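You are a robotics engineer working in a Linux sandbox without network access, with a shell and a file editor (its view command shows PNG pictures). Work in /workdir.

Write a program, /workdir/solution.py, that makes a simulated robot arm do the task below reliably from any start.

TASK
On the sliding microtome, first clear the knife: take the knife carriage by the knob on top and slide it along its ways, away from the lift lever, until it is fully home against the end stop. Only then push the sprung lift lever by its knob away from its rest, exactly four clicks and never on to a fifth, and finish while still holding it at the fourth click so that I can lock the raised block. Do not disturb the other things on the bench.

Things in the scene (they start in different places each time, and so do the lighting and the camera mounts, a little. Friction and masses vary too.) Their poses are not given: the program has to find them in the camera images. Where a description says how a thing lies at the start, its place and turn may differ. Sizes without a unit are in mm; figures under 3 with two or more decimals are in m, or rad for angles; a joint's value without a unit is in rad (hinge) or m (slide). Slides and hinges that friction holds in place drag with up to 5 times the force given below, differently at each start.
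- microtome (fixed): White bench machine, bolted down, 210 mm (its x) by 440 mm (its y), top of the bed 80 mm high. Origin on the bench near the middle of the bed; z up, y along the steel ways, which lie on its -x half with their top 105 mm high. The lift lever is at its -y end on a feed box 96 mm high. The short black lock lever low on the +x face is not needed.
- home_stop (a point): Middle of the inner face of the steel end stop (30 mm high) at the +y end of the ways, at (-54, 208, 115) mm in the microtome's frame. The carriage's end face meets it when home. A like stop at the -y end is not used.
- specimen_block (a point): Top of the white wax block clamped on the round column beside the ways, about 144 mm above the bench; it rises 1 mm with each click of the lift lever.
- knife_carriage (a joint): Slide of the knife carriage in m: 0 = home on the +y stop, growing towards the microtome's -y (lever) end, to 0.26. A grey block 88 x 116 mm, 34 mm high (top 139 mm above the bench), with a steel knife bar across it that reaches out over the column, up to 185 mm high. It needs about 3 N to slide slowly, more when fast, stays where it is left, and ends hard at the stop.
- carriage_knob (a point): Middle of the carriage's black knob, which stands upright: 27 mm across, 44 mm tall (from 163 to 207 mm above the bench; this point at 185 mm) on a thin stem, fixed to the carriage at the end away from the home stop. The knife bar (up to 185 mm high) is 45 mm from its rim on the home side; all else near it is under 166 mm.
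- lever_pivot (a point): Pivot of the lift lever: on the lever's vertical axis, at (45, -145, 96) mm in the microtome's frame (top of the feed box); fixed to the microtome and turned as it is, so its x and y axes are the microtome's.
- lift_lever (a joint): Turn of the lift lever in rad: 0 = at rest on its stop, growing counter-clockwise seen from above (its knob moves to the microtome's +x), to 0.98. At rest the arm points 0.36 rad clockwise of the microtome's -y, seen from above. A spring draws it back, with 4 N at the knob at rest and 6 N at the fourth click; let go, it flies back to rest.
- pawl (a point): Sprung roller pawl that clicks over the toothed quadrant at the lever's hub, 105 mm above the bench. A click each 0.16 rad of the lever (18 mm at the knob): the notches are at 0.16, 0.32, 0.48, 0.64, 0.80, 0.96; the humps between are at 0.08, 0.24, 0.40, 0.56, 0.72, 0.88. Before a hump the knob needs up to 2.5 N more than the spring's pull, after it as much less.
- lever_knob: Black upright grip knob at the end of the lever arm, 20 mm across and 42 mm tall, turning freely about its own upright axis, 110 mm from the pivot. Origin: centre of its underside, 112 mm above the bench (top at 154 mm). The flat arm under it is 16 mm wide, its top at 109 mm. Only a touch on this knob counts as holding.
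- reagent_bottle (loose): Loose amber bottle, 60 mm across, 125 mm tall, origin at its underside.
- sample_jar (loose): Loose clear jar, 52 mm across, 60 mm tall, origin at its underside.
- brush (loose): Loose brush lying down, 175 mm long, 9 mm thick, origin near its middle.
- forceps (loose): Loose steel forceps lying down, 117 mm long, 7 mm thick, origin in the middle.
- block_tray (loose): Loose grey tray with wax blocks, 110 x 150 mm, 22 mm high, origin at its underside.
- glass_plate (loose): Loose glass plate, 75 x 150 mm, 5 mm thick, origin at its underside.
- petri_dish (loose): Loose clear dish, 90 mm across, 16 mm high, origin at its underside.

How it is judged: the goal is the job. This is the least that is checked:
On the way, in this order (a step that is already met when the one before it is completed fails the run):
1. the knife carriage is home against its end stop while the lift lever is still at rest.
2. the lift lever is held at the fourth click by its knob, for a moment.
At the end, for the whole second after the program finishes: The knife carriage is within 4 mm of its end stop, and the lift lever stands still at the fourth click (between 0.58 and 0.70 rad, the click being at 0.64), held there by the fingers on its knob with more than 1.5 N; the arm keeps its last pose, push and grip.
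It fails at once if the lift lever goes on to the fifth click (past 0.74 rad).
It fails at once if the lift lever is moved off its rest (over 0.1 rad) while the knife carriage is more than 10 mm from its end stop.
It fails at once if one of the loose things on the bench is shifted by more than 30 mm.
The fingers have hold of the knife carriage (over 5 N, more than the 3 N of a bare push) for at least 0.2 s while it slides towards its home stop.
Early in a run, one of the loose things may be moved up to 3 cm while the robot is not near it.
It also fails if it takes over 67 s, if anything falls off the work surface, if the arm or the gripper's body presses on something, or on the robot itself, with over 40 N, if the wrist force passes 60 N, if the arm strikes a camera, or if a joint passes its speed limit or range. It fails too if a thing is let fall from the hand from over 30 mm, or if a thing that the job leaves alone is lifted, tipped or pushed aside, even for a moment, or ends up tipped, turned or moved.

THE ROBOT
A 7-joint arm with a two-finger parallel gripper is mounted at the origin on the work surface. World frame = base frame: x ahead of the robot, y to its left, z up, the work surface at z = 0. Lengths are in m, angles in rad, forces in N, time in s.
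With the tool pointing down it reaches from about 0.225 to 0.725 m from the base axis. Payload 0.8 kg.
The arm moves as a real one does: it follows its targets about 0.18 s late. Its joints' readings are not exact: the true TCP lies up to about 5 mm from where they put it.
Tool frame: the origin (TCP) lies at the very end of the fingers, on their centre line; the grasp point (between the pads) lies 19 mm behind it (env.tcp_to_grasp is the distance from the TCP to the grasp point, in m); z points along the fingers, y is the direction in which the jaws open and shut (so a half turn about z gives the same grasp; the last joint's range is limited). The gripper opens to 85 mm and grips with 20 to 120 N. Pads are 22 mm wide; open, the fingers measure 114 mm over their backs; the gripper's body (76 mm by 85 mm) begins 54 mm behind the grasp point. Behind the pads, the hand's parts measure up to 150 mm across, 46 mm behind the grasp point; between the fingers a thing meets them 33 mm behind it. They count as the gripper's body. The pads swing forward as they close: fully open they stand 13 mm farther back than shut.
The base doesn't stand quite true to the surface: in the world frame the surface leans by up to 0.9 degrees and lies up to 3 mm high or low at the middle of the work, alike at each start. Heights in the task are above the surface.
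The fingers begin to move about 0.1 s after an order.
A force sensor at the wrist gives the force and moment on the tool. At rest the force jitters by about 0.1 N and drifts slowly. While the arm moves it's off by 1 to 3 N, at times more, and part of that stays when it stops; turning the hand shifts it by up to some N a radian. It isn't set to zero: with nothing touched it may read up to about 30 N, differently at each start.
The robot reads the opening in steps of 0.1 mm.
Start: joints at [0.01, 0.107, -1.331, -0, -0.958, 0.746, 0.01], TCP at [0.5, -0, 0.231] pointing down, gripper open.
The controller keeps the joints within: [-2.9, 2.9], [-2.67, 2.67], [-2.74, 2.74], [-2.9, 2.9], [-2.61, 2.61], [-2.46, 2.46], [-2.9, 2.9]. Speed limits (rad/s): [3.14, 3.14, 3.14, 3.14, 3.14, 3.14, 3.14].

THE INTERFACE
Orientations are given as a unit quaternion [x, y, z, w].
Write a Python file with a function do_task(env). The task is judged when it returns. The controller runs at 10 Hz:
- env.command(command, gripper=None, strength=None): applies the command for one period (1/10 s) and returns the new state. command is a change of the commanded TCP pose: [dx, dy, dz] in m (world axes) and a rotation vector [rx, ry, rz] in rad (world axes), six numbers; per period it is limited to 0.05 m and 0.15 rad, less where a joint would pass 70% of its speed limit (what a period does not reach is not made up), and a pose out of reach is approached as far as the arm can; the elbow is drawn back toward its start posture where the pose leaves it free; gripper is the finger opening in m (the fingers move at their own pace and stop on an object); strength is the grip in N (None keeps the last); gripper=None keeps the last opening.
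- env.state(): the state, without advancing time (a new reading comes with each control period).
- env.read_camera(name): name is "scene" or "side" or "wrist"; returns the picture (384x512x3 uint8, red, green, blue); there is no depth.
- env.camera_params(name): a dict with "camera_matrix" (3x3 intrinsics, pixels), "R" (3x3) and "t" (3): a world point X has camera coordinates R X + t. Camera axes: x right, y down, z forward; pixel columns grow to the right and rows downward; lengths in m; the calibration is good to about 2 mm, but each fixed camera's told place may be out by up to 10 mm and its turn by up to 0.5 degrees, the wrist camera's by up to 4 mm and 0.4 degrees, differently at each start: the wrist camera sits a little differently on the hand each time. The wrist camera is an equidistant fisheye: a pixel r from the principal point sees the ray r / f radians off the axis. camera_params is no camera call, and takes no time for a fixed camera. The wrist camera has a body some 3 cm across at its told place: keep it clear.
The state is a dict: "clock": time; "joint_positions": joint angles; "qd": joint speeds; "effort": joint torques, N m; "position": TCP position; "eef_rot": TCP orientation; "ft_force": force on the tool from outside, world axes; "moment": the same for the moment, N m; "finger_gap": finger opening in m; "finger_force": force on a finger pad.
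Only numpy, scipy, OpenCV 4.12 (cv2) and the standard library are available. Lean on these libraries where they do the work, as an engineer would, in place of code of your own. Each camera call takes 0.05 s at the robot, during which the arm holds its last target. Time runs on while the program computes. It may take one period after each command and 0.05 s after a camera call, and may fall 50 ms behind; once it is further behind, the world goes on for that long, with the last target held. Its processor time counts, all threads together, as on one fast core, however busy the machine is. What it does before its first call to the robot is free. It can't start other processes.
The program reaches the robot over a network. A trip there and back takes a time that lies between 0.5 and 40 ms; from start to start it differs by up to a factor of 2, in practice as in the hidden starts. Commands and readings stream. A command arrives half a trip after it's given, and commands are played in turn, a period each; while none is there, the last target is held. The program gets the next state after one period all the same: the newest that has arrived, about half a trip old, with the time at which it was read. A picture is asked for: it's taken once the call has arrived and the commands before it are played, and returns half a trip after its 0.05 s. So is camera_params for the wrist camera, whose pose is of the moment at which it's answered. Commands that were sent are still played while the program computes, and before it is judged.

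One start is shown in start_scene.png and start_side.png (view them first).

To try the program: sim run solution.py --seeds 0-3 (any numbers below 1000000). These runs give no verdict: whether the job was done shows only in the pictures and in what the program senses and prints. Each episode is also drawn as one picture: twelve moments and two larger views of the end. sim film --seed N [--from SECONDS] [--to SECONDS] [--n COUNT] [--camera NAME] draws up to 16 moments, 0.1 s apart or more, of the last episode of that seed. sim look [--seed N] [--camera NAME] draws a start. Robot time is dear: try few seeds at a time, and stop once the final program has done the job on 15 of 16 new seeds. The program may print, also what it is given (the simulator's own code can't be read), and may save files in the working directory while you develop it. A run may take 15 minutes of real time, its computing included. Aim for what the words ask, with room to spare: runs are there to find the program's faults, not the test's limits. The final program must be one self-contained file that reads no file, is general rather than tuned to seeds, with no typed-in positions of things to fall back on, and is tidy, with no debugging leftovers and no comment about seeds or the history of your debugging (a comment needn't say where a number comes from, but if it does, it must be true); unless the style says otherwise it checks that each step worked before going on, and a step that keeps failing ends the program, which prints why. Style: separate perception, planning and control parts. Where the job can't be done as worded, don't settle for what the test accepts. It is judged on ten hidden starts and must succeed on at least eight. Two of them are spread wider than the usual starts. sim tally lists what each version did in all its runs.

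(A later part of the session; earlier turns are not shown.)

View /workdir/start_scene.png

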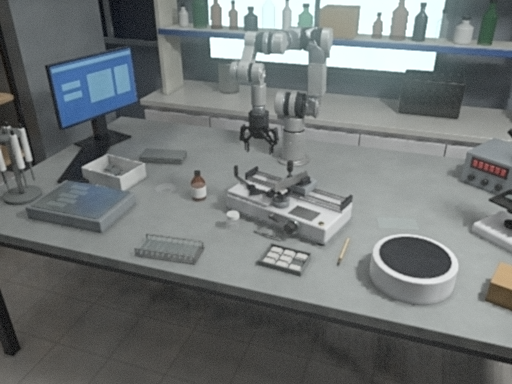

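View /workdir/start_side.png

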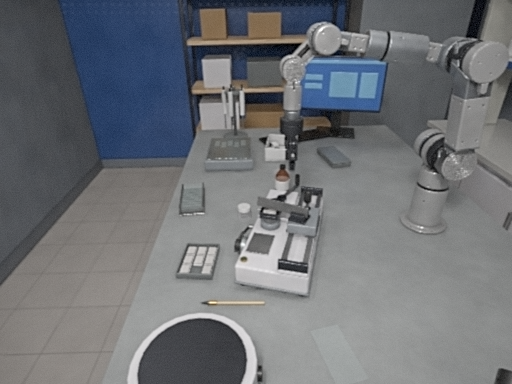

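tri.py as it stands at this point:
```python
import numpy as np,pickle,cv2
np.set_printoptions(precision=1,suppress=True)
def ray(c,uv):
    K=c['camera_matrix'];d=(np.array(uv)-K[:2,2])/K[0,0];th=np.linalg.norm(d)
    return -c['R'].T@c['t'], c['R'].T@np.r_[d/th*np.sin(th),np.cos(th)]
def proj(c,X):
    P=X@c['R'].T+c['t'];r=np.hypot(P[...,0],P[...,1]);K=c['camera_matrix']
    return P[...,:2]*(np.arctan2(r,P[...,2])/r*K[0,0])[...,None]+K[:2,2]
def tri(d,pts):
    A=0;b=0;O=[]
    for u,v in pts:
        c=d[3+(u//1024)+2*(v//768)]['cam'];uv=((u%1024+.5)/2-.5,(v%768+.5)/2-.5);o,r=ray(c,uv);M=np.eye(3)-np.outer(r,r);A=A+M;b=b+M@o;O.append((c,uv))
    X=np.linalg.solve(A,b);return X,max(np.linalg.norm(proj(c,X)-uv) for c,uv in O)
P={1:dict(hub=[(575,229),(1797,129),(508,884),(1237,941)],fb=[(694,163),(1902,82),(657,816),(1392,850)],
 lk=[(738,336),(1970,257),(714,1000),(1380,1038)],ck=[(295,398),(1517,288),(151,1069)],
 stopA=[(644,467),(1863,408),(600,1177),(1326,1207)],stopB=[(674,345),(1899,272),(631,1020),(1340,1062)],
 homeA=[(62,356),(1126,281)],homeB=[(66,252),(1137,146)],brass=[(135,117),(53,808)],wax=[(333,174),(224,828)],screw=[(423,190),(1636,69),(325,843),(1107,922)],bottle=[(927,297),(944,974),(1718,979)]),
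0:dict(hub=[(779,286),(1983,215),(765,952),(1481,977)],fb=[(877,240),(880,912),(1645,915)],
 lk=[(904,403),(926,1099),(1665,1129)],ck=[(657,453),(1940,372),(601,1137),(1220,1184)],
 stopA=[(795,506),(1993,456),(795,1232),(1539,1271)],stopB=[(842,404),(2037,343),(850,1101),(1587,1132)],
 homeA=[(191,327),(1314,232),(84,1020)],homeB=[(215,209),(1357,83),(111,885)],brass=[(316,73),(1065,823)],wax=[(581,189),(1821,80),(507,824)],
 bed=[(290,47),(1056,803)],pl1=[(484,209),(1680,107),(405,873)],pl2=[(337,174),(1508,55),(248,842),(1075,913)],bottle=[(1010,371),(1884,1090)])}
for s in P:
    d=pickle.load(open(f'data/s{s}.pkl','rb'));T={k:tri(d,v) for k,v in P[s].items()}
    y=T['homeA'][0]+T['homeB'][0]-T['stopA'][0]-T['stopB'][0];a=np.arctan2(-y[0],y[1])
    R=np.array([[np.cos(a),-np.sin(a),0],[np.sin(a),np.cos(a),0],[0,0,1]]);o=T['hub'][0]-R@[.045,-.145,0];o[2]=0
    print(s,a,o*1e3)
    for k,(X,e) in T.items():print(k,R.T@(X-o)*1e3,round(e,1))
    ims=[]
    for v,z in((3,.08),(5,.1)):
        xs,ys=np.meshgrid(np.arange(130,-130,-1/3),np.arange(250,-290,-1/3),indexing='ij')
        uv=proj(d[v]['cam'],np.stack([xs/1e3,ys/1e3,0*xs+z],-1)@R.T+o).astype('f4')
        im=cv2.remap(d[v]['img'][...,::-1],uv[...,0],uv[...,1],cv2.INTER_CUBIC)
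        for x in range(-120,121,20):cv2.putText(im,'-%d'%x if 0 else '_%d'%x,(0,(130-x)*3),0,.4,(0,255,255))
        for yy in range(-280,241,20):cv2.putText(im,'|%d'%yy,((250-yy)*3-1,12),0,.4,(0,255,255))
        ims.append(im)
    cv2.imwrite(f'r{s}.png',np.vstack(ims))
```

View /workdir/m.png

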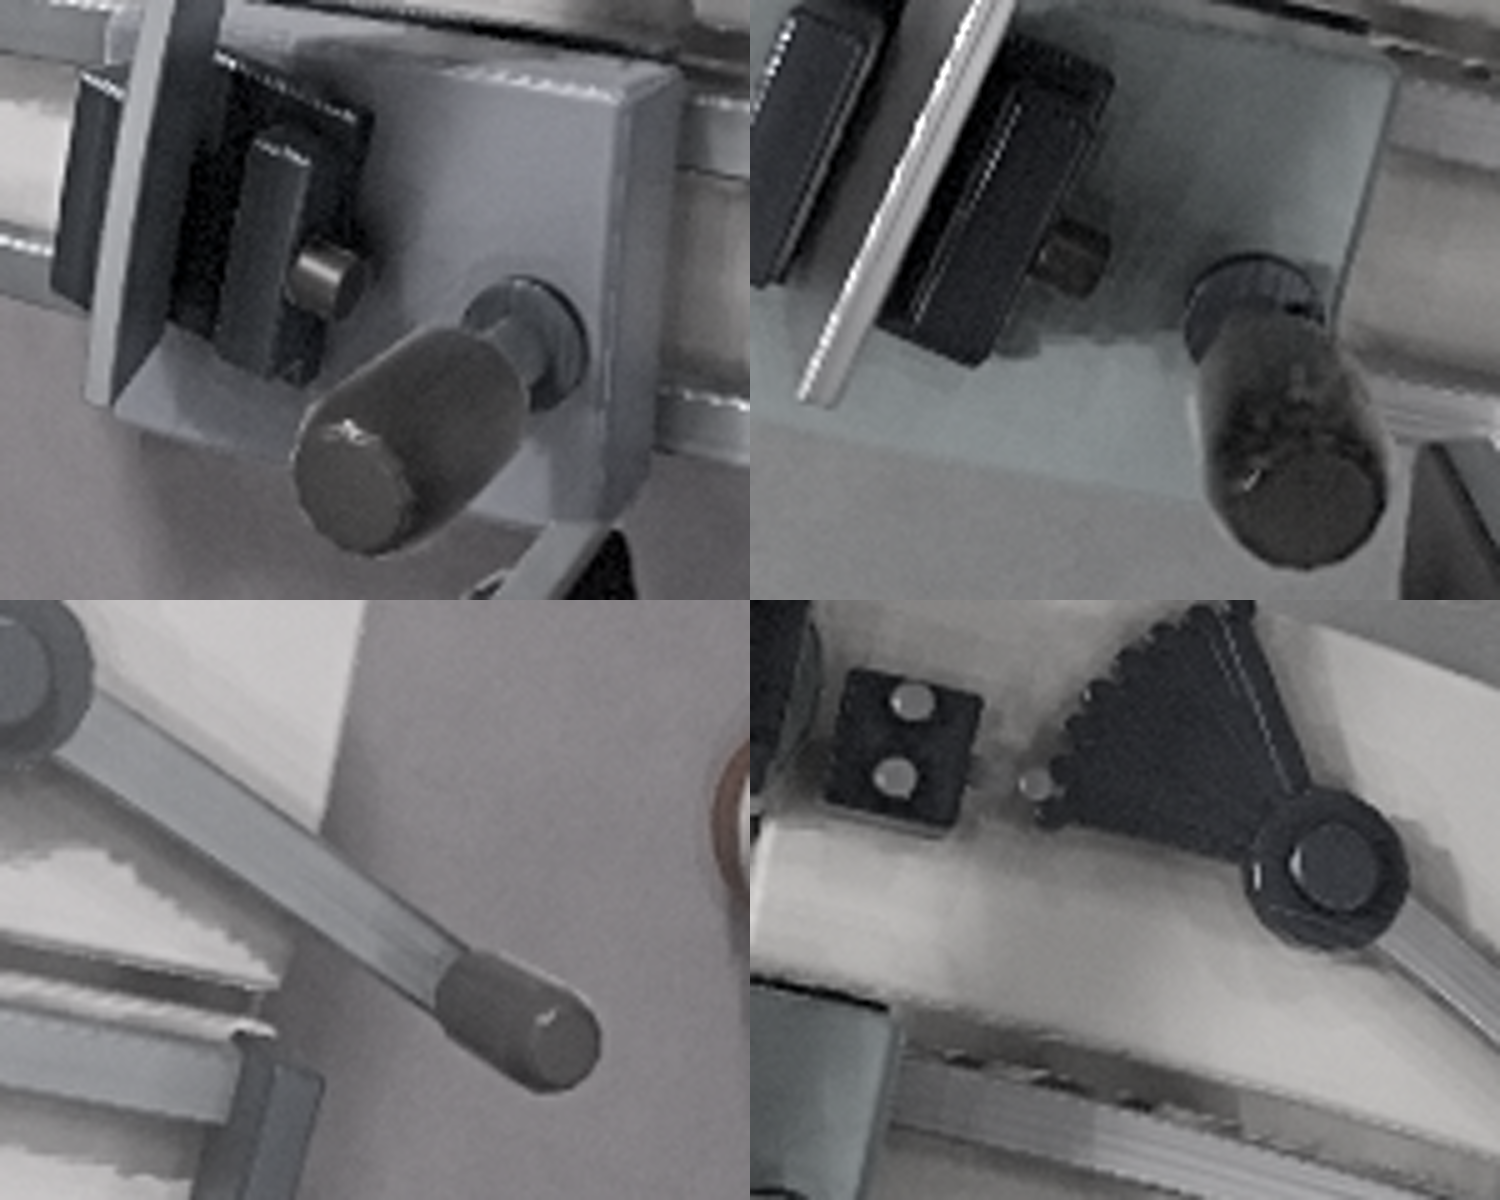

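```bash
cd /workdir; python3 - <<'E'
s=open('tri.py').read()
s=s.replace("P={1:dict(","P={1:dict(c1=[(352,429),(1540,358),(248,1124)],c2=[(193,395),(1315,319),(80,1094)],k1=[(205,381),(1353,283),(73,1066)],q1=[(541,139),(1757,33),(469,784),(1213,850)],q2=[(474,217),(1690,117),(394,879),(1164,940)],")
s=s.replace("0:dict(","0:dict(k1=[(523,419),(1795,335),(426,1094),(1130,1142)],k2=[(691,140),(1947,32),(1265,803)],c1=[(633,473),(1866,413),(585,1181),(1297,1213)],c2=[(459,421),(1675,348),(364,1113)],q1=[(762,195),(1966,120),(741,846),(1456,868)],")
exec(s)
E
```

```text
1 -0.17454438844631615 [547.  109.7   0. ]
c1 [-95.8 -31.9 134.5] 1.8
c2 [-93.8  80.9 137.4] 1.0
k1 [-67.2  50.5 177.9] 0.6
q1 [  96.  -115.8  107.2] 0.8
q2 [ 40.8 -85.9 102.3] 3.2
hub [  45.  -145.   113.1] 1.1
fb [ 104.3 -217.9   91. ] 1.8
lk [   5.6 -245.8  152.3] 2.0
ck [-56.4 -16.6 204.5] 1.2
stopA [ -92.8 -217.5  125.8] 1.8
stopB [ -12.5 -217.8  123.7] 2.0
homeA [-92.1 215.3 121. ] 0.9
homeB [-13.3 219.1 114.1] 0.3
brass [ 90.5 188.9  78.9] 0.4
wax [ 55.   -1.7 140. ] 0.1
screw [ 52.6 -52.7 121.8] 1.4
bottle [  60.8 -397.   125.8] 1.5
0 -0.29832474662176894 [535.9 -23.5   0. ]
k1 [-65.6  -6.  185.8] 2.7
k2 [ 96.  -41.5 183.4] 1.9
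c1 [-93.2 -86.  144. ] 1.7
c2 [-94.8  25.8 136.4] 0.7
q1 [  96.1 -115.8  110.3] 1.3
hub [  45.  -145.   114.1] 1.8
fb [ 103.5 -215.1  100.4] 0.7
lk [   5.9 -247.5  153.7] 1.1
ck [-57.  -71.3 207.6] 1.1
stopA [ -92.7 -217.5  127. ] 0.9
stopB [ -12.4 -217.9  126.5] 1.4
homeA [-92.5 215.9 121.3] 0.8
homeB [-12.5 215.5 119.6] 1.1
brass [ 91.6 187.1  82.6] 0.7
wax [ 55.6  -1.1 143.2] 0.3
bed [108.5 217.6  71.1] 0.5
pl1 [29.2 50.3 81.7] 0.5
pl2 [ 28.  150.2  84. ] 1.5
bottle [  61.  -364.   133.4] 0.8
```

```bash
cd /workdir; cat > part1.py <<'E'
"""Sliding microtome: slide the knife carriage home, then hold the lift lever at its fourth click.

Perception fits a wire-frame model of the machine to wrist camera pictures, planning turns the
fitted pose into hand poses, and control follows them under force feedback.
Lengths are in m, angles in rad and forces in N, except where a comment says mm.
"""
from dataclasses import dataclass

import cv2
import numpy as np
from scipy.ndimage import map_coordinates
from scipy.spatial.transform import Rotation

cv2.setNumThreads(1)

# ------------------------------------------------------------------------------------------------
# The machine, in its own frame
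# ------------------------------------------------------------------------------------------------
MM = 1e-3
PIVOT = np.array([45.0, -145.0, 0.0]) * MM
LEVER_LENGTH = 110 * MM
LEVER_REST_BEARING = -np.pi / 2 - 0.36
LEVER_RANGE = 0.98
CLICK = 0.16
FOURTH_CLICK = 4 * CLICK
CARRIAGE_KNOB_HOME = np.array([-57.5, 108.0, 0.0]) * MM
SLIDE_RANGE = 0.26


class StepFailed(Exception):
    """A step of the job did not work; the message says why."""


def rot_z(angle):
    return Rotation.from_euler("z", angle)


def bearing(angle):
    return np.array([np.cos(angle), np.sin(angle), 0.0])


# ------------------------------------------------------------------------------------------------
# Perception
# ------------------------------------------------------------------------------------------------
BODY, LEVER, CARRIAGE = range(3)


@dataclass
class Estimate:
    """Machine position (3), tilt (2) and yaw, carriage slide, lever angle, camera mount error (6)."""
    values: np.ndarray

    POSITION, TILT, YAW, SLIDE, ANGLE = slice(0, 3), slice(3, 5), 5, 6, 7
    MOUNT_SHIFT, MOUNT_TURN = slice(8, 11), slice(11, 14)

    @property
    def yaw(self):
        return self.values[self.YAW]

    @property
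    def slide(self):
        return self.values[self.SLIDE]

    @property
    def angle(self):
        return self.values[self.ANGLE]

    @property
    def rotation(self):
        return Rotation.from_euler("zxy", [self.yaw, *self.values[self.TILT]]).as_matrix()

    def replaced(self, index, value):
        values = self.values.copy()
        values[index] = value
        return Estimate(values)

    def to_world(self, points):
        return points @ self.rotation.T + self.values[self.POSITION]

    def posed(self, points, part):
        """World positions of model points, given with the carriage home and the lever at rest."""
        part = np.broadcast_to(part, len(points))[:, None]
        turned = (points - PIVOT) @ rot_z(self.angle).as_matrix().T + PIVOT
        slid = points - [0.0, self.slide, 0.0]
        return self.to_world(np.where(part == LEVER, turned, np.where(part == CARRIAGE, slid, points)))


def freedom(xy=0.0, z=0.0, tilt=0.0, yaw=0.0, slide=0.0, angle=0.0, mount_shift=0.0, mount_turn=0.0):
    """Prior standard deviations of an Estimate's values for a fit; zero holds a value fixed."""
    return np.array([xy, xy, z, tilt, tilt, yaw, slide, angle] + 3 * [mount_shift] + 3 * [mount_turn])


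class View:
    """One wrist picture with its equidistant fisheye model."""
    HAND_ROW = 238  # the gripper shows from this row down

    def __init__(self, image, params):
        self.focal = params["camera_matrix"][0][0]
        self.centre = np.asarray(params["camera_matrix"])[:2, 2]
        self.R, self.t = np.asarray(params["R"]), np.asarray(params["t"])
        grey = cv2.cvtColor(image, cv2.COLOR_RGB2GRAY).astype(np.float32)
        self.grey = cv2.GaussianBlur(grey / grey[:self.HAND_ROW].mean(), (0, 0), 0.7)

    def project(self, points, estimate):
        turn = Rotation.from_rotvec(estimate.values[Estimate.MOUNT_TURN]).as_matrix()
        local = (points @ self.R.T + self.t + estimate.values[Estimate.MOUNT_SHIFT]) @ turn.T
        radius = np.maximum(np.hypot(local[..., 0], local[..., 1]), 1e-9)
        scale = self.focal * np.arctan2(radius, local[..., 2]) / radius
        return local[..., :2] * scale[..., None] + self.centre

    def sees(self, pixels, margin=4):
        limit = (self.grey.shape[1] - margin, self.HAND_ROW)
        return np.all((pixels > margin) & (pixels < limit), axis=-1)

    def brightness(self, pixels):
        return map_coordinates(self.grey, [pixels[..., 1], pixels[..., 0]], order=1, mode="nearest")


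def arc(centre, radius, start=0.0, stop=2 * np.pi, count=17):
    angles = np.linspace(start, stop, count)
    return np.asarray(centre)[:2] + radius * np.c_[np.cos(angles), np.sin(angles)]


def at_height(outline, z):
    """Plan outline and height in mm to points in m."""
    return np.c_[outline, np.full(len(outline), z)] * MM


def edge(corners, part, signed, spacing=4 * MM):
    """Samples along a polyline, as rows of point, direction, part and `signed`.

    A signed edge is darker on its left, seen from above; an unsigned one may be either way.
    """
    rows = []
    for start, stop in zip(corners[:-1], corners[1:]):
        length = np.linalg.norm(stop - start)
        count = max(1, round(length / spacing))
        for share in (np.arange(count) + 0.5) / count:
            rows.append([*(start + share * (stop - start)), *((stop - start) / length), part, signed])
    return np.array(rows)


def lever_arm_point(along, left):
    return (PIVOT / MM + along * bearing(LEVER_REST_BEARING) + left * bearing(LEVER_REST_BEARING + np.pi / 2))[:2]


# Plan outline (mm), height (mm), part, signed.
OUTLINES = {
    "feed box, end": ([(101, -216), (38, -216)], 95, BODY, True),
    "feed box, outer side": ([(103, -36), (103, -212)], 95, BODY, True),
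    "feed box, inner side": ([(-6, -205), (-6, -36)], 95, BODY, True),
    "bed, outer side": ([(106, 206), (106, 120)], 79, BODY, True),
    "bed, end": ([(-5, 214), (100, 214)], 79, BODY, True),
    "steel plate": ([(27, 52), (96, 52), (96, 152), (27, 152), (27, 52)], 81, BODY, True),
    "inner way, inside": ([(-31, 200), (-31, -200)], 105, BODY, False),
    "inner way, outside": ([(-16, 200), (-16, -200)], 105, BODY, False),
    "outer way, inside": ([(-76, 200), (-76, -200)], 105, BODY, False),
    "outer way, outside": ([(-91, 200), (-91, -200)], 105, BODY, False),
    "home stop": ([(-14, 208), (-14, 218), (-93, 218), (-93, 208)], 125, BODY, True),
    "far stop": ([(-93, -208), (-93, -218), (-14, -218), (-14, -208)], 125, BODY, True),
    "pawl housing": ([(33, -42), (33, -65), (59, -65), (59, -42)], 116, BODY, True),
    "hub, outer side": (arc(PIVOT / MM, 17.5, -1.3, 0.7, 9), 110, LEVER, True),
    "hub, inner side": (arc(PIVOT / MM, 17.5, 2.1, 3.7, 8), 110, LEVER, True),
    "quadrant, outer side": ([(63, -138), (96, -119.5)], 108, LEVER, True),
    "quadrant, teeth": (arc(PIVOT / MM, 60.5, 0.53, 1.42, 15), 108, LEVER, True),
    "quadrant, inner side": ([(38, -90), (40, -126)], 108, LEVER, True),
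    "arm, outer side": ([lever_arm_point(74, 8), lever_arm_point(20, 8)], 109, LEVER, False),
    "arm, inner side": ([lever_arm_point(20, -8), lever_arm_point(74, -8)], 109, LEVER, False),
    "carriage": ([(-12, 207), (-96, 207), (-96, 93), (-12, 93)], 138, CARRIAGE, False),
    "knife, home side": ([(-65, 176.5), (97, 140.5)], 185, CARRIAGE, False),
    "knife, knob side": ([(-66, 171.5), (96, 135.5)], 185, CARRIAGE, False),
}
EDGES = np.vstack([edge(at_height(plan, z), part, signed) for plan, z, part, signed in OUTLINES.values()])


def turned_solid(centre, profile):
    """Surface points of an upright solid of revolution, from (height, radius) pairs in mm."""
    return np.vstack([at_height(arc(centre, radius)[:-1], z) for z, radius in profile])


def prism(outline, bottom, top):
    return np.vstack([at_height(outline, bottom), at_height(outline, top)])


CARRIAGE_KNOB = turned_solid(CARRIAGE_KNOB_HOME / MM, [(163, 10), (175, 13), (195, 13.5), (204, 11.5), (207, 9)])
LEVER_KNOB = turned_solid(lever_arm_point(110, 0), [(112, 8), (122, 9.5), (144, 10), (151, 9), (154, 7)])
CARRIAGE_SOLIDS = [
    prism([(-8, 210), (-100, 210), (-100, 90), (-8, 90)], 105, 139),
    prism([(-66, 181), (100, 145), (98, 125), (-68, 163)], 145, 185),
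    CARRIAGE_KNOB,
]


def knob_outline(view, estimate, solid, part):
    """Edge samples around a black knob as this view sees it."""
    pixels = view.project(estimate.posed(solid, part), estimate).astype(np.float32)
    hull = cv2.convexHull(pixels, clockwise=True, returnPoints=False).ravel()
    return edge(solid[np.r_[hull, hull[0]]], part, True)


def project_edges(view, estimate, edges):
    """Pixels of edge samples, and unit normals that point to the bright side of signed ones."""
    pixels = view.project(estimate.posed(edges[:, :3], edges[:, 6]), estimate)
    ahead = view.project(estimate.posed(edges[:, :3] + MM * edges[:, 3:6], edges[:, 6]), estimate) - pixels
    normals = np.c_[-ahead[:, 1], ahead[:, 0]]
    return pixels, normals / np.maximum(np.linalg.norm(normals, axis=1, keepdims=True), 1e-9)


def visible_edges(view, estimate, parts):
    """Samples of the given parts that are in the picture and, if it is among them, not behind the carriage."""
    edges = np.vstack([EDGES, knob_outline(view, estimate, CARRIAGE_KNOB, CARRIAGE),
                       knob_outline(view, estimate, LEVER_KNOB, LEVER)])
    pixels, _ = project_edges(view, estimate, edges)
    keep = np.isin(edges[:, 6], parts) & view.sees(pixels)
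    edges, pixels = edges[keep], pixels[keep].astype(int)
    if CARRIAGE not in parts:
        return edges
    covered = np.zeros(view.grey.shape, np.uint8)
    for solid in CARRIAGE_SOLIDS:
        corners = view.project(estimate.posed(solid, CARRIAGE), estimate)
        cv2.fillConvexPoly(covered, cv2.convexHull(corners.astype(np.int32)), 1)
    return edges[(edges[:, 6] == CARRIAGE) | (covered[pixels[:, 1], pixels[:, 0]] == 0)]


def edge_profiles(view, estimate, edges, reach):
    """Contrast across each sample, at half-pixel offsets along its normal up to `reach` pixels."""
    pixels, normals = project_edges(view, estimate, edges)
    offsets = np.arange(-reach - 1, reach + 1.25, 0.5)
    values = view.brightness(pixels[:, None] + offsets[:, None] * normals[:, None])
    contrast = values[:, 4:] - values[:, :-4]
    return offsets[2:-2], np.where(edges[:, 7:] > 0, contrast, np.abs(contrast))


def match_edges(view, estimate, edges, reach, least_contrast=0.05):
    """For each sample, whether an image edge lies within `reach` pixels, and its offset."""
    offsets, contrast = edge_profiles(view, estimate, edges, reach)
    before, middle, after = contrast[:, :-2], contrast[:, 1:-1], contrast[:, 2:]
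    peak = (middle > before) & (middle >= after) & (middle > least_contrast)
    merit = np.where(peak, middle, 0) * np.exp(-(offsets[1:-1] / reach) ** 2)
    best = np.arange(len(edges)), merit.argmax(axis=1)
    curvature = np.maximum(2 * middle[best] - before[best] - after[best], 1e-6)
    return peak[best], offsets[1:-1][best[1]] + 0.25 * (after[best] - before[best]) / curvature


def agreement(views, estimate, parts, judged=None):
    """Share of the visible samples (of the `judged` parts) that lie on an image edge."""
    hits = []
    for view in views:
        edges = visible_edges(view, estimate, parts)
        edges = edges[np.isin(edges[:, 6], judged or parts)]
        found, offset = match_edges(view, estimate, edges, 2)
        hits.extend(found & (np.abs(offset) < 1.0))
    return np.sum(hits) / max(len(hits), 40)


def fit(views, prior, sigma, parts, reaches=(5, 4, 3, 2, 2, 2)):
    """Robust Gauss-Newton fit of the model's edges to the pictures, matched afresh at each step."""
    free, estimate, delta = np.flatnonzero(sigma), prior, 1e-5
    for reach in reaches:
        hessian = np.diag(sigma[free] ** -2.0)
        gradient = hessian @ (prior.values - estimate.values)[free]
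        nudged = [estimate.replaced(i, estimate.values[i] + delta) for i in free]
        for view in views:
            edges = visible_edges(view, estimate, parts)
            found, offset = match_edges(view, estimate, edges, reach)
            edges, offset = edges[found], offset[found]
            pixels, normals = project_edges(view, estimate, edges)
            moved = np.array([view.project(e.posed(edges[:, :3], edges[:, 6]), e) for e in nudged])
            jacobian = np.sum((moved - pixels) * normals, axis=2) / delta
            weighted = jacobian / (1 + (offset / (0.3 * reach)) ** 2)
            hessian += weighted @ jacobian.T
            gradient += weighted @ offset
        estimate = estimate.replaced(free, estimate.values[free] + np.linalg.solve(hessian, gradient))
    return estimate


def machine_candidates(view, count=6, cell=4 * MM, height=0.1):
    """Likely poses, from matching the signed edges to a plan view of the bench at every yaw."""
    nominal = Estimate(np.zeros(14))
    xs, ys = np.arange(0.0, 1.05, cell), np.arange(-0.6, 0.6, cell)
    grid = np.stack([*np.meshgrid(xs, ys), np.full((len(ys), len(xs)), height)], axis=-1)
    pixels = view.project(grid, nominal)
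    plan = view.brightness(pixels)
    slope = np.dstack(np.gradient(plan)[::-1]) * view.sees(pixels)[..., None]
    slope /= np.linalg.norm(slope, axis=2, keepdims=True) + 0.08
    slope = cv2.GaussianBlur(slope.astype(np.float32), (0, 0), 1.2)

    edges = EDGES[(EDGES[:, 6] != CARRIAGE) & (EDGES[:, 7] > 0)]
    camera_height = (-view.R.T @ view.t)[2]
    points = edges[:, :3] * (camera_height - height) / (camera_height - edges[:, 2:3])
    normals = np.cross(edges[:, 3:6], [0, 0, 1])
    half = int(np.linalg.norm(points[:, :2], axis=1).max() / cell) + 2
    scored = []
    for yaw in np.arange(-np.pi, np.pi, 0.05):
        cells = np.rint(rot_z(yaw).apply(points) / cell).astype(int) + half
        template = np.zeros((2 * half + 1, 2 * half + 1, 2), np.float32)
        np.add.at(template, (cells[:, 1], cells[:, 0]), rot_z(yaw).apply(normals)[:, :2])
        _, score, _, (column, row) = cv2.minMaxLoc(cv2.matchTemplate(slope, template, cv2.TM_CCORR))
        scored.append((score, xs[column + half], ys[row + half], yaw))
    return [nominal.replaced([0, 1, Estimate.YAW], pose) for _, *pose in sorted(scored, reverse=True)[:count]]


def find_machine(view):
    """Rough machine pose from one overview picture, and its agreement."""
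    sigma, parts = freedom(xy=0.03, z=0.004, tilt=0.003, yaw=0.1), (BODY, LEVER)
    fits = [fit([view], guess, sigma, parts, (10, 8, 6, 4, 3, 2)) for guess in machine_candidates(view)]
    scores = [agreement([view], estimate, parts) for estimate in fits]
    return fits[np.argmax(scores)], max(scores)


def scan_joint(views, estimate, index, part, values):
    """The estimate with the one of the joint's values at which its part shows the most contrast."""
    def contrast(value):
        trial, total = estimate.replaced(index, value), 0.0
        for view in views:
            edges = visible_edges(view, trial, (part,))
            strength = edge_profiles(view, trial, edges, 1)[1].max(axis=1)
            total += np.sum(np.tanh(strength / 0.2) * (1 + edges[:, 7]))
        return total
    return estimate.replaced(index, max(values, key=contrast))

E
cat > off.py <<'E'
from part1 import *
import pickle,time
np.set_printoptions(precision=4,suppress=True,linewidth=170)
ALL=(0,1,2)
def draw(img,v,e,k=2):
    im=cv2.resize(img[:260,:,::-1],None,fx=k,fy=k,interpolation=cv2.INTER_CUBIC)
    E=visible_edges(v,e,ALL);p,n=project_edges(v,e,E);f,o=match_edges(v,e,E,2)
    for q,ok in zip(p,f&(abs(o)<1)): cv2.circle(im,tuple(np.rint((q+.5)*k-.5).astype(int)),1,(0,255,0) if ok else (0,0,255),-1)
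    return im
def solve(s):
    d=pickle.load(open(f'data/s{s}.pkl','rb'));d=[o for o in d if o['name']=='wrist'];V=[View(o['img'],o['cam']) for o in d]
    t=time.time();e,a=find_machine(V[1]);print(s,e.values,a,time.time()-t)
    e=fit(V,e,freedom(.02,.004,.01,.05,0,0,.002,.004),(0,1))
    e=scan_joint(V[1:3],e,6,2,np.arange(0,.261,.003));print(e.slide,time.time()-t)
    e=fit(V,e,freedom(.02,.004,.01,.05,.01,0,.002,.004),ALL);print(e.values,[agreement(V,e,ALL,(p,)) for p in ALL],time.time()-t)
    return d,V,e
if __name__=='__main__':
    rows=[]
    for s in range(3):
        d,V,e=solve(s);rows.append(np.hstack([draw(d[i]['img'],V[i],e) for i in (1,3)]))
    cv2.imwrite('m.png',np.vstack(rows))
E
python3 off.py
```

View /workdir/m.png

```text
0 [ 0.536  -0.0248  0.0023 -0.0034 -0.0024 -0.3     0.      0.      0.      0.      0.      0.      0.      0.    ] 0.6445556946182729 0.4693894386291504
0.18 0.7613916397094727
[ 0.5381 -0.0253  0.0015 -0.0133 -0.0056 -0.2909  0.1807  0.     -0.0001  0.      0.0003 -0.0043 -0.0033  0.0076] [np.float64(0.6646757679180887), np.float64(0.5534709193245778), np.float64(0.49230769230769234)] 0.8757827281951904
1 [ 0.5477  0.109   0.0007 -0.0118  0.0017 -0.1793  0.      0.      0.      0.      0.      0.      0.      0.    ] 0.5940959409594095 0.46242713928222656
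0.126 0.7490806579589844
[ 0.5498  0.1087 -0.0009 -0.0183 -0.0133 -0.1698  0.1268  0.     -0.0001 -0.     -0.     -0.0058 -0.0026  0.0074] [np.float64(0.7007233273056058), np.float64(0.6344463971880492), np.float64(0.47538677918424754)] 0.8587300777435303
2 [ 0.5408 -0.0076  0.0009 -0.0042  0.0001 -0.2078  0.      0.      0.      0.      0.      0.      0.      0.    ] 0.6248462484624846 0.4611976146697998
0.156 0.7496094703674316
[ 0.5438 -0.0029 -0.0002  0.004  -0.0068 -0.1964  0.1549  0.     -0.0001 -0.      0.0004 -0.0063  0.0091  0.0118] [np.float64(0.6711990111248455), np.float64(0.5178236397748592), np.float64(0.5772833723653396)] 0.8636822700500488
```

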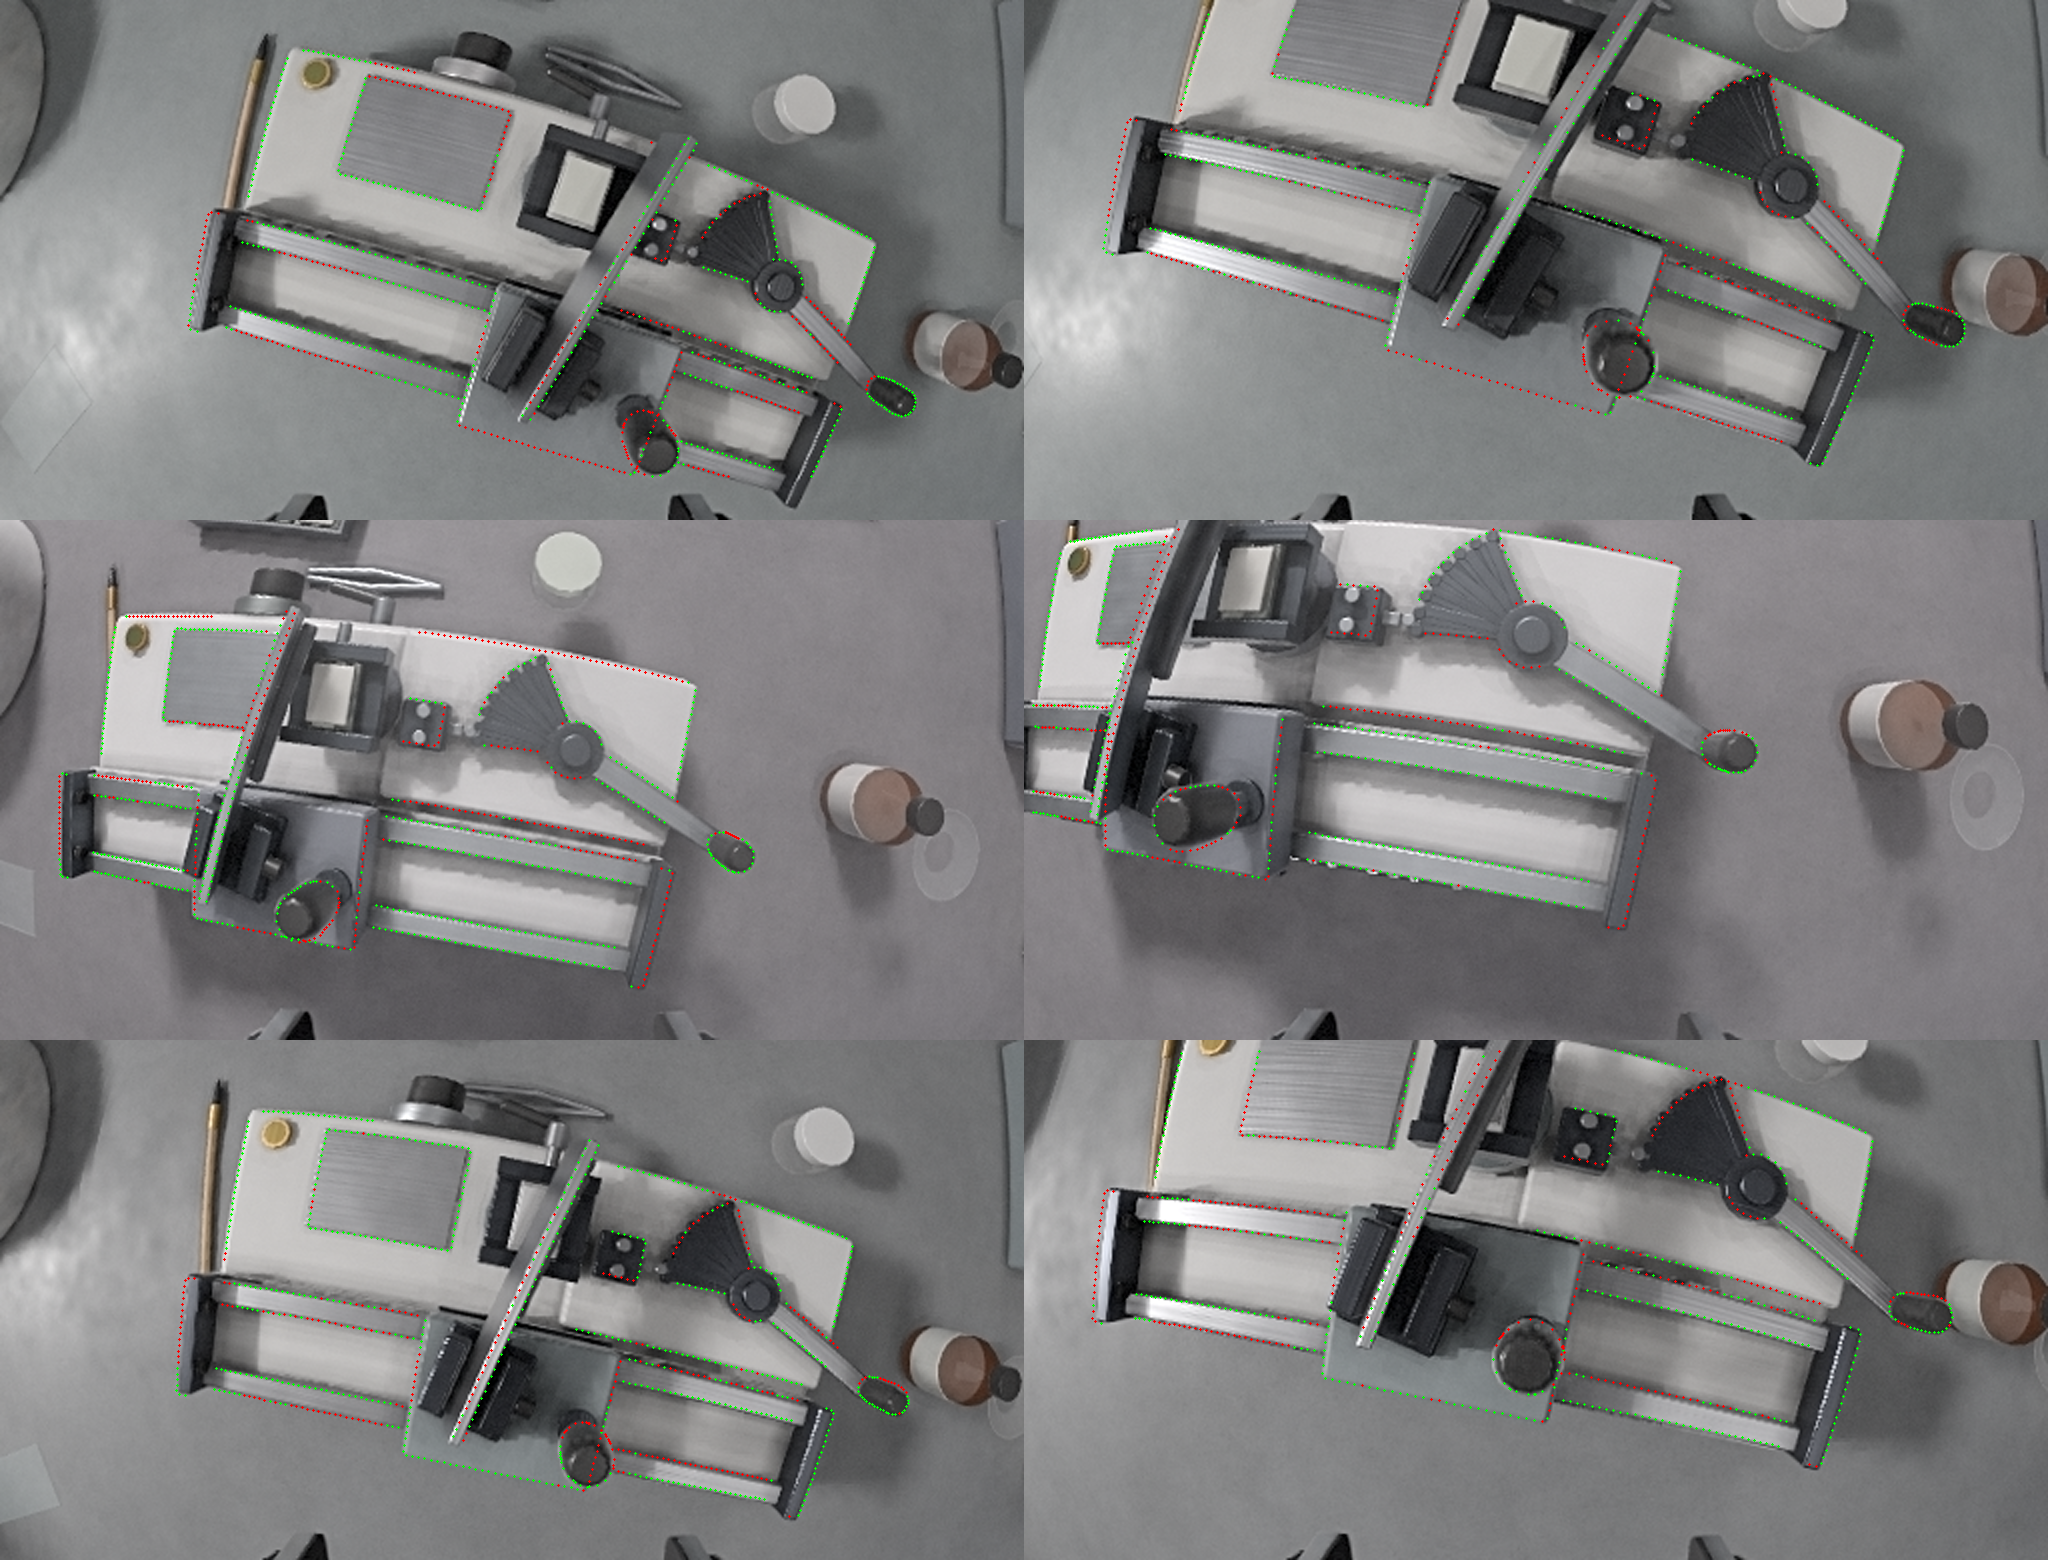

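```bash
cd /workdir; cat > part2.py <<'E'

class MachineTracker:
    """Keeps the best estimate of the machine up to date as pictures come in."""
    ALL = (BODY, LEVER, CARRIAGE)
    LEAST_AGREEMENT = {BODY: 0.4, LEVER: 0.3, CARRIAGE: 0.25}
    NAMES = {BODY: "microtome", LEVER: "lift lever", CARRIAGE: "knife carriage"}

    def __init__(self):
        self.estimate = None

    def _accept(self, views, estimate, judged):
        for part in judged:
            share = agreement(views, estimate, self.ALL, (part,))
            if share < self.LEAST_AGREEMENT[part]:
                raise StepFailed(f"only {share:.0%} of the {self.NAMES[part]}'s edges show where expected")
        self.estimate = estimate

    def find(self, view):
        estimate, share = find_machine(view)
        if share < self.LEAST_AGREEMENT[BODY]:
            raise StepFailed(f"no microtome in the overview (best match {share:.0%})")
        self.estimate = estimate

    def calibrate(self, views):
        """Pose, slide and camera mount; views with the hand turned tell the mount from the pose."""
        pose = freedom(xy=0.02, z=0.004, tilt=0.01, yaw=0.05, mount_shift=0.003, mount_turn=0.005)
        estimate = fit(views, self.estimate, pose, (BODY, LEVER), (10, 8, 6, 4, 3))
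        estimate = scan_joint(views, estimate, Estimate.SLIDE, CARRIAGE, np.linspace(0, SLIDE_RANGE, 88))
        self._accept(views, fit(views, estimate, pose + freedom(slide=0.01), self.ALL), self.ALL)

    def refresh(self, view, part):
        """Refit from close to a part, which takes out the arm's own error thereabouts."""
        sigma = freedom(xy=0.003, z=0.001, tilt=0.001, yaw=0.003, slide=0.01, angle=0.02)
        self._accept([view], fit([view], self.estimate, sigma, self.ALL), (BODY, part))

    def expect(self, index, value):
        self.estimate = self.estimate.replaced(index, value)


# ------------------------------------------------------------------------------------------------
# Planning
# ------------------------------------------------------------------------------------------------
OVERVIEW_RISES = (0.12, 0.17, 0.22)
SURVEY_HEIGHT = 0.31
TRAVEL_HEIGHT = 0.24
LEVER_LOOK_HEIGHT = 0.18
CARRIAGE_GRIP_HEIGHT = 0.174
LEVER_GRIP_HEIGHT = 0.122
CARRIAGE_OPENING = 0.052
LEVER_OPENING = 0.045
GRIP_FORCE = 40.0


@dataclass
class HandPose:
    """TCP position, and yaw of the downward hand: the bearing of its camera side."""
    position: np.ndarray
    yaw: float


def hand_pose(estimate, point, height, turn):
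    """Hand over a point of the machine's frame, turned by `turn` from the machine's x axis."""
    return HandPose(estimate.to_world(np.array([point[0], point[1], height])), estimate.yaw + turn)


def survey_poses(estimate):
    return [hand_pose(estimate, point, SURVEY_HEIGHT, turn)
            for point, turn in (((0.0, -0.08), -1.2), ((-0.03, 0.0), 0.0), ((0.0, -0.04), 1.2))]


def carriage_pose(estimate, height):
    """The jaws shut along the ways, so that a pad pushes the knob squarely."""
    return hand_pose(estimate, CARRIAGE_KNOB_HOME - [0.0, estimate.slide, 0.0], height, 0.0)


def carriage_look_pose(estimate):
    """Drawn back from over the knob, so that the fingers do not hide it."""
    return hand_pose(estimate, CARRIAGE_KNOB_HOME - [0.02, estimate.slide, 0.0], TRAVEL_HEIGHT, 0.0)


def lever_knob_point(angle):
    return PIVOT + LEVER_LENGTH * bearing(LEVER_REST_BEARING + angle)


def lever_pose(estimate, height):
    """The jaws shut along the knob's path, clear of the end stop, and the camera sees the hub."""
    return hand_pose(estimate, lever_knob_point(0.0), height, np.pi / 2)


def ease(periods):
    """Shares of a move for each period, starting and ending at rest."""
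    count = max(3, int(np.ceil(periods)))
    return (1 - np.cos(np.pi * np.arange(1, count + 1) / count)) / 2


# ------------------------------------------------------------------------------------------------
# Control
# ------------------------------------------------------------------------------------------------
PERIOD = 0.1


class Arm:
    """Guarded and compliant moves of the downward-pointing hand."""
    SPEED, TURN_RATE = 0.18, 0.85
    COMPLIANCE = 0.015 * MM  # given way per newton and period
    FORCE_LIMIT = 42.0

    def __init__(self, env):
        self.env = env
        self.state = env.state()
        self.force_zero = np.array(self.state["ft_force"])

    @property
    def position(self):
        return np.array(self.state["position"])

    @property
    def force(self):
        return self.state["ft_force"] - self.force_zero

    def step(self, shift=(0, 0, 0), turn=(0, 0, 0), **grip):
        self.state = self.env.command([*shift, *turn], **grip)

    def wait(self, periods):
        """Holds still, and returns the mean force meanwhile."""
        forces = []
        for _ in range(periods):
            self.step()
            forces.append(self.force)
        return np.mean(forces, axis=0)

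    def tare(self):
        self.force_zero = self.force_zero + self.wait(3)

    def look(self):
        return View(self.env.read_camera("wrist"), self.env.camera_params("wrist"))

    def _error(self, pose):
        goal = rot_z(pose.yaw) * Rotation.from_euler("x", np.pi)
        return pose.position - self.position, (goal * Rotation.from_quat(self.state["eef_rot"]).inv()).as_rotvec()

    def move(self, pose, speed=SPEED, tolerance=4 * MM, touch=15.0):
        """Straight move through free space; backs off if the hand meets something."""
        free_force = self.force
        shift, turn = self._error(pose)
        for _ in range(3):
            duration = max(np.linalg.norm(shift) / speed, np.linalg.norm(turn) / self.TURN_RATE)
            shares = np.diff(ease(duration / PERIOD), prepend=0)
            for done, share in enumerate(shares, 1):
                self.step(share * shift, share * turn)
                if np.linalg.norm(self.force - free_force) > touch:
                    self.step(-shares[:done][-4:].sum() * shift)
                    self.wait(4)
                    raise StepFailed("the hand met something on its way")
            self.wait(4)
            shift, turn = self._error(pose)
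            if np.linalg.norm(shift) < tolerance and np.linalg.norm(turn) < 0.02:
                return
        raise StepFailed(f"the hand stays {np.linalg.norm(shift) / MM:.0f} mm and "
                         f"{np.linalg.norm(turn):.2f} rad short of its goal")

    def comply(self, shift, soft_axes):
        """One period of `shift` with a knob in hand, giving way to forces along the soft axes."""
        if np.linalg.norm(self.force) > self.FORCE_LIMIT:
            raise StepFailed(f"the knob resists with {np.linalg.norm(self.force):.0f} N")
        axes = np.array(soft_axes)
        self.step(shift + self.COMPLIANCE * (axes @ self.force) @ axes)

    def grip(self, diameter):
        """Shuts the jaws on a knob, letting the hand centre itself, and checks the hold."""
        self.step(gripper=diameter + 6 * MM, strength=20.0)
        self.wait(3)
        self.step(gripper=0.0)
        for _ in range(6):
            self.comply(np.zeros(3), np.eye(3))
        self.step(gripper=0.0, strength=GRIP_FORCE)
        for _ in range(4):
            self.comply(np.zeros(3), np.eye(3))
        self.check_hold(diameter)

    def check_hold(self, diameter):
        gap, squeeze = self.state["finger_gap"], self.state["finger_force"]
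        if abs(gap - diameter) > 5 * MM or squeeze < 8.0:
            raise StepFailed(f"no hold on the knob (gap {gap / MM:.1f} mm, {squeeze:.0f} N)")

    def open(self, opening):
        self.step(gripper=opening)
        for _ in range(15):
            if self.state["finger_gap"] > opening - 4 * MM:
                return
            self.step()


class Job:
    """The steps of the task, each checked before the next begins."""
    ATTEMPTS = 3

    def __init__(self, env):
        self.arm = Arm(env)
        self.tracker = MachineTracker()
        self.start = self.arm.position
        self.rises = iter(OVERVIEW_RISES)

    @property
    def estimate(self):
        return self.tracker.estimate

    def run(self):
        self.attempt(self.locate_machine)
        self.attempt(self.send_carriage_home, lambda: self.let_go(CARRIAGE_OPENING))
        self.attempt(self.take_lever, lambda: self.let_go(LEVER_OPENING))
        self.push_lever()

    def attempt(self, step, recover=None):
        for remaining in reversed(range(self.ATTEMPTS)):
            try:
                return step()
            except StepFailed as failure:
                if recover:
                    recover()
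                if not remaining:
                    raise
                print(f"Trying again: {failure}.")

    def let_go(self, opening):
        self.arm.open(opening)
        rise = max(0.0, TRAVEL_HEIGHT - self.arm.position[2])
        for share in np.diff(ease(8), prepend=0):
            self.arm.step((0.0, 0.0, share * rise))
        self.arm.wait(3)

    def locate_machine(self):
        self.arm.move(HandPose(self.start + [0.0, 0.0, next(self.rises)], 0.0))
        views = [self.arm.look()]
        self.tracker.find(views[0])
        for pose in survey_poses(self.estimate):
            self.arm.move(pose)
            views.append(self.arm.look())
        self.tracker.calibrate(views)

    def look_at_carriage(self):
        self.arm.move(carriage_look_pose(self.estimate))
        self.tracker.refresh(self.arm.look(), CARRIAGE)

    def send_carriage_home(self):
        self.arm.step(gripper=CARRIAGE_OPENING)
        self.look_at_carriage()
        self.arm.move(carriage_pose(self.estimate, TRAVEL_HEIGHT - 0.015))
        self.arm.move(carriage_pose(self.estimate, CARRIAGE_GRIP_HEIGHT), speed=0.04, tolerance=MM, touch=8.0)
        self.arm.tare()
        self.arm.grip(27 * MM)
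        self.slide_to_stop()
        self.let_go(CARRIAGE_OPENING)
        self.look_at_carriage()
        if abs(self.estimate.slide) > 2.5 * MM:
            raise StepFailed(f"the carriage shows {self.estimate.slide / MM:.1f} mm from its stop")

    def slide_to_stop(self):
        """Slides most of the way briskly, then creeps until the force rises clear of the drag."""
        arm, start, distance = self.arm, self.arm.position, self.estimate.slide
        across, along, up = self.estimate.rotation.T
        margin, creep = 9 * MM, 0.4 * MM

        def advance(length):
            arm.comply(length * along, (across, up))
            self.tracker.expect(Estimate.SLIDE, max(0.0, distance - (arm.position - start) @ along))
            arm.check_hold(27 * MM)
            return -arm.force @ along

        brisk = distance - margin
        for share in np.diff(ease(abs(brisk) / 0.045 / PERIOD), prepend=0):
            advance(share * brisk)
        drag = np.median([advance(creep) for _ in range(10)][-5:])
        for _ in range(round(2 * margin / creep)):
            if advance(creep) > drag + 8.0:
                break
        else:
            raise StepFailed("the carriage did not meet its end stop")
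        arm.wait(2)
        for _ in range(10):
            if -arm.force @ along < 5.0:
                break
            arm.comply(np.zeros(3), np.eye(3))

    def take_lever(self):
        self.arm.step(gripper=LEVER_OPENING)
        self.arm.move(lever_pose(self.estimate, TRAVEL_HEIGHT))
        self.arm.move(lever_pose(self.estimate, LEVER_LOOK_HEIGHT), speed=0.1)
        self.tracker.refresh(self.arm.look(), LEVER)
        self.arm.move(lever_pose(self.estimate, LEVER_GRIP_HEIGHT), speed=0.04, tolerance=MM, touch=8.0)
        self.arm.tare()
        self.tracker.refresh(self.arm.look(), LEVER)
        self.arm.grip(20 * MM)
        self.tracker.refresh(self.arm.look(), LEVER)

    def swing_lever(self, goal):
        """Carries the knob along its arc to the angle `goal`, then reads the angle off a picture."""
        rotation, start = self.estimate.rotation, self.estimate.angle
        angles = np.r_[start, start + (goal - start) * ease(abs(goal - start) / 0.1 / PERIOD)]
        for before, after in zip(angles[:-1], angles[1:]):
            shift = rotation @ (lever_knob_point(after) - lever_knob_point(before))
            self.arm.comply(shift, (rotation @ bearing(LEVER_REST_BEARING + before), rotation[:, 2]))
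            self.arm.check_hold(20 * MM)
        self.arm.wait(4)
        self.tracker.expect(Estimate.ANGLE, goal)
        self.tracker.refresh(self.arm.look(), LEVER)

    def push_lever(self):
        for click in range(1, 5):
            self.swing_lever(click * CLICK)
        self.arm.wait(10)
        self.tracker.refresh(self.arm.look(), LEVER)


def do_task(env):
    try:
        Job(env).run()
    except StepFailed as failure:
        print(f"Stopped: {failure}.")
E
cat > logtail.py <<'E'

import pickle
_do=do_task
class _Env:
    def __init__(s,e): s.e=e;s.log=[];s.views=[]
    def state(s): return s.e.state()
    def command(s,c,**k):
        import sys
        st=s.e.command(c,**k);f=sys._getframe();n=[]
        while f: n.append(f.f_code.co_name);f=f.f_back
        s.log.append((c,k,st,[x for x in n[2:6] if x not in('run','attempt')]));return st
    def read_camera(s,n): s.views.append(dict(name=n,img=s.e.read_camera(n),st=s.e.state()));return s.views[-1]['img']
    def camera_params(s,n): s.views[-1]['cam']=s.e.camera_params(n);return s.views[-1]['cam']
def do_task(env):
    E=_Env(env);acc=MachineTracker._accept
    def a(self,views,e,j):
        E.views[-1]['est']=e.values
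        print('t%.1f'%env.state()['clock'],' '.join('%.1f'%x for x in e.values*1e3),[round(float(agreement(views,e,self.ALL,(p,))),2) for p in j]);acc(self,views,e,j)
    MachineTracker._accept=a
    try:_do(E)
    finally:
        MachineTracker._accept=acc
        n='data/r_%d.pkl'%(int(E.views[0]['img'].astype(int).sum())%1000000);pickle.dump((E.views,E.log),open(n,'wb'));print(n)
E
cat > mk.sh <<'E'
cat part1.py part2.py > solution.py; cat solution.py logtail.py > dev.py
E
cat > lg.py <<'E'
import pickle,sys,numpy as np
np.set_printoptions(precision=1,suppress=True,linewidth=170,floatmode='fixed')
V,L=pickle.load(open(sys.argv[1],'rb'));z=L[0][2]['ft_force']
for c,k,s,n in L:
    if 'tare' in n: z=s['ft_force']
    if 'move' in n and len(sys.argv)<3: continue
    print('%.1f'%s['clock'],np.array(c[:3])*1e3,s['position']*1e3,s['ft_force']-z,'%.1f %.0f'%(s['finger_gap']*1e3,s['finger_force']),*n[:2])
E
sh mk.sh; sim run dev.py --seeds 0
```

```text
seed 0: ran (38.31 s, 1.43 s of it while the program computed)
  peaks (forces smoothed over 0.04 s; joint_speed as a share of its limit): {'wrist_N': 13.6, 'joint_speed': 0.54}
  printed:
    t8.8 540.2 -24.8 1.7 -4.3 -22.9 -287.7 179.4 0.0 -4.1 -2.6 -0.7 -12.0 6.4 12.4 [0.72, 0.64, 0.57]
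    t10.8 538.8 -25.9 1.2 -3.8 -22.7 -288.0 179.5 -1.1 -4.1 -2.6 -0.7 -12.0 6.4 12.4 [0.64, 0.49]
    t27.3 539.2 -25.2 1.7 -5.2 -22.1 -292.5 2.4 -1.2 -4.1 -2.6 -0.7 -12.0 6.4 12.4 [0.8, 0.63]
    t31.0 540.3 -26.9 1.3 -4.9 -21.8 -288.5 2.4 5.7 -4.1 -2.6 -0.7 -12.0 6.4 12.4 [0.73, 0.38]
    t33.3 540.2 -26.8 1.2 -4.3 -21.0 -282.7 2.4 9.7 -4.1 -2.6 -0.7 -12.0 6.4 12.4 [0.6, 0.45]
    t34.9 539.9 -26.8 0.9 -3.9 -20.7 -279.9 2.4 9.3 -4.1 -2.6 -0.7 -12.0 6.4 12.4 [0.64, 0.46]
    t37.0 540.0 -26.8 1.3 -3.9 -20.9 -280.2 2.4 144.5 -4.1 -2.6 -0.7 -12.0 6.4 12.4 [0.7, 0.24]
    Stopped: only 24% of the lift lever's edges show where expected.
    data/r_58272.pkl
seed 0 drawn, picture: /workdir/pics/film_4_0.png
1 run
```

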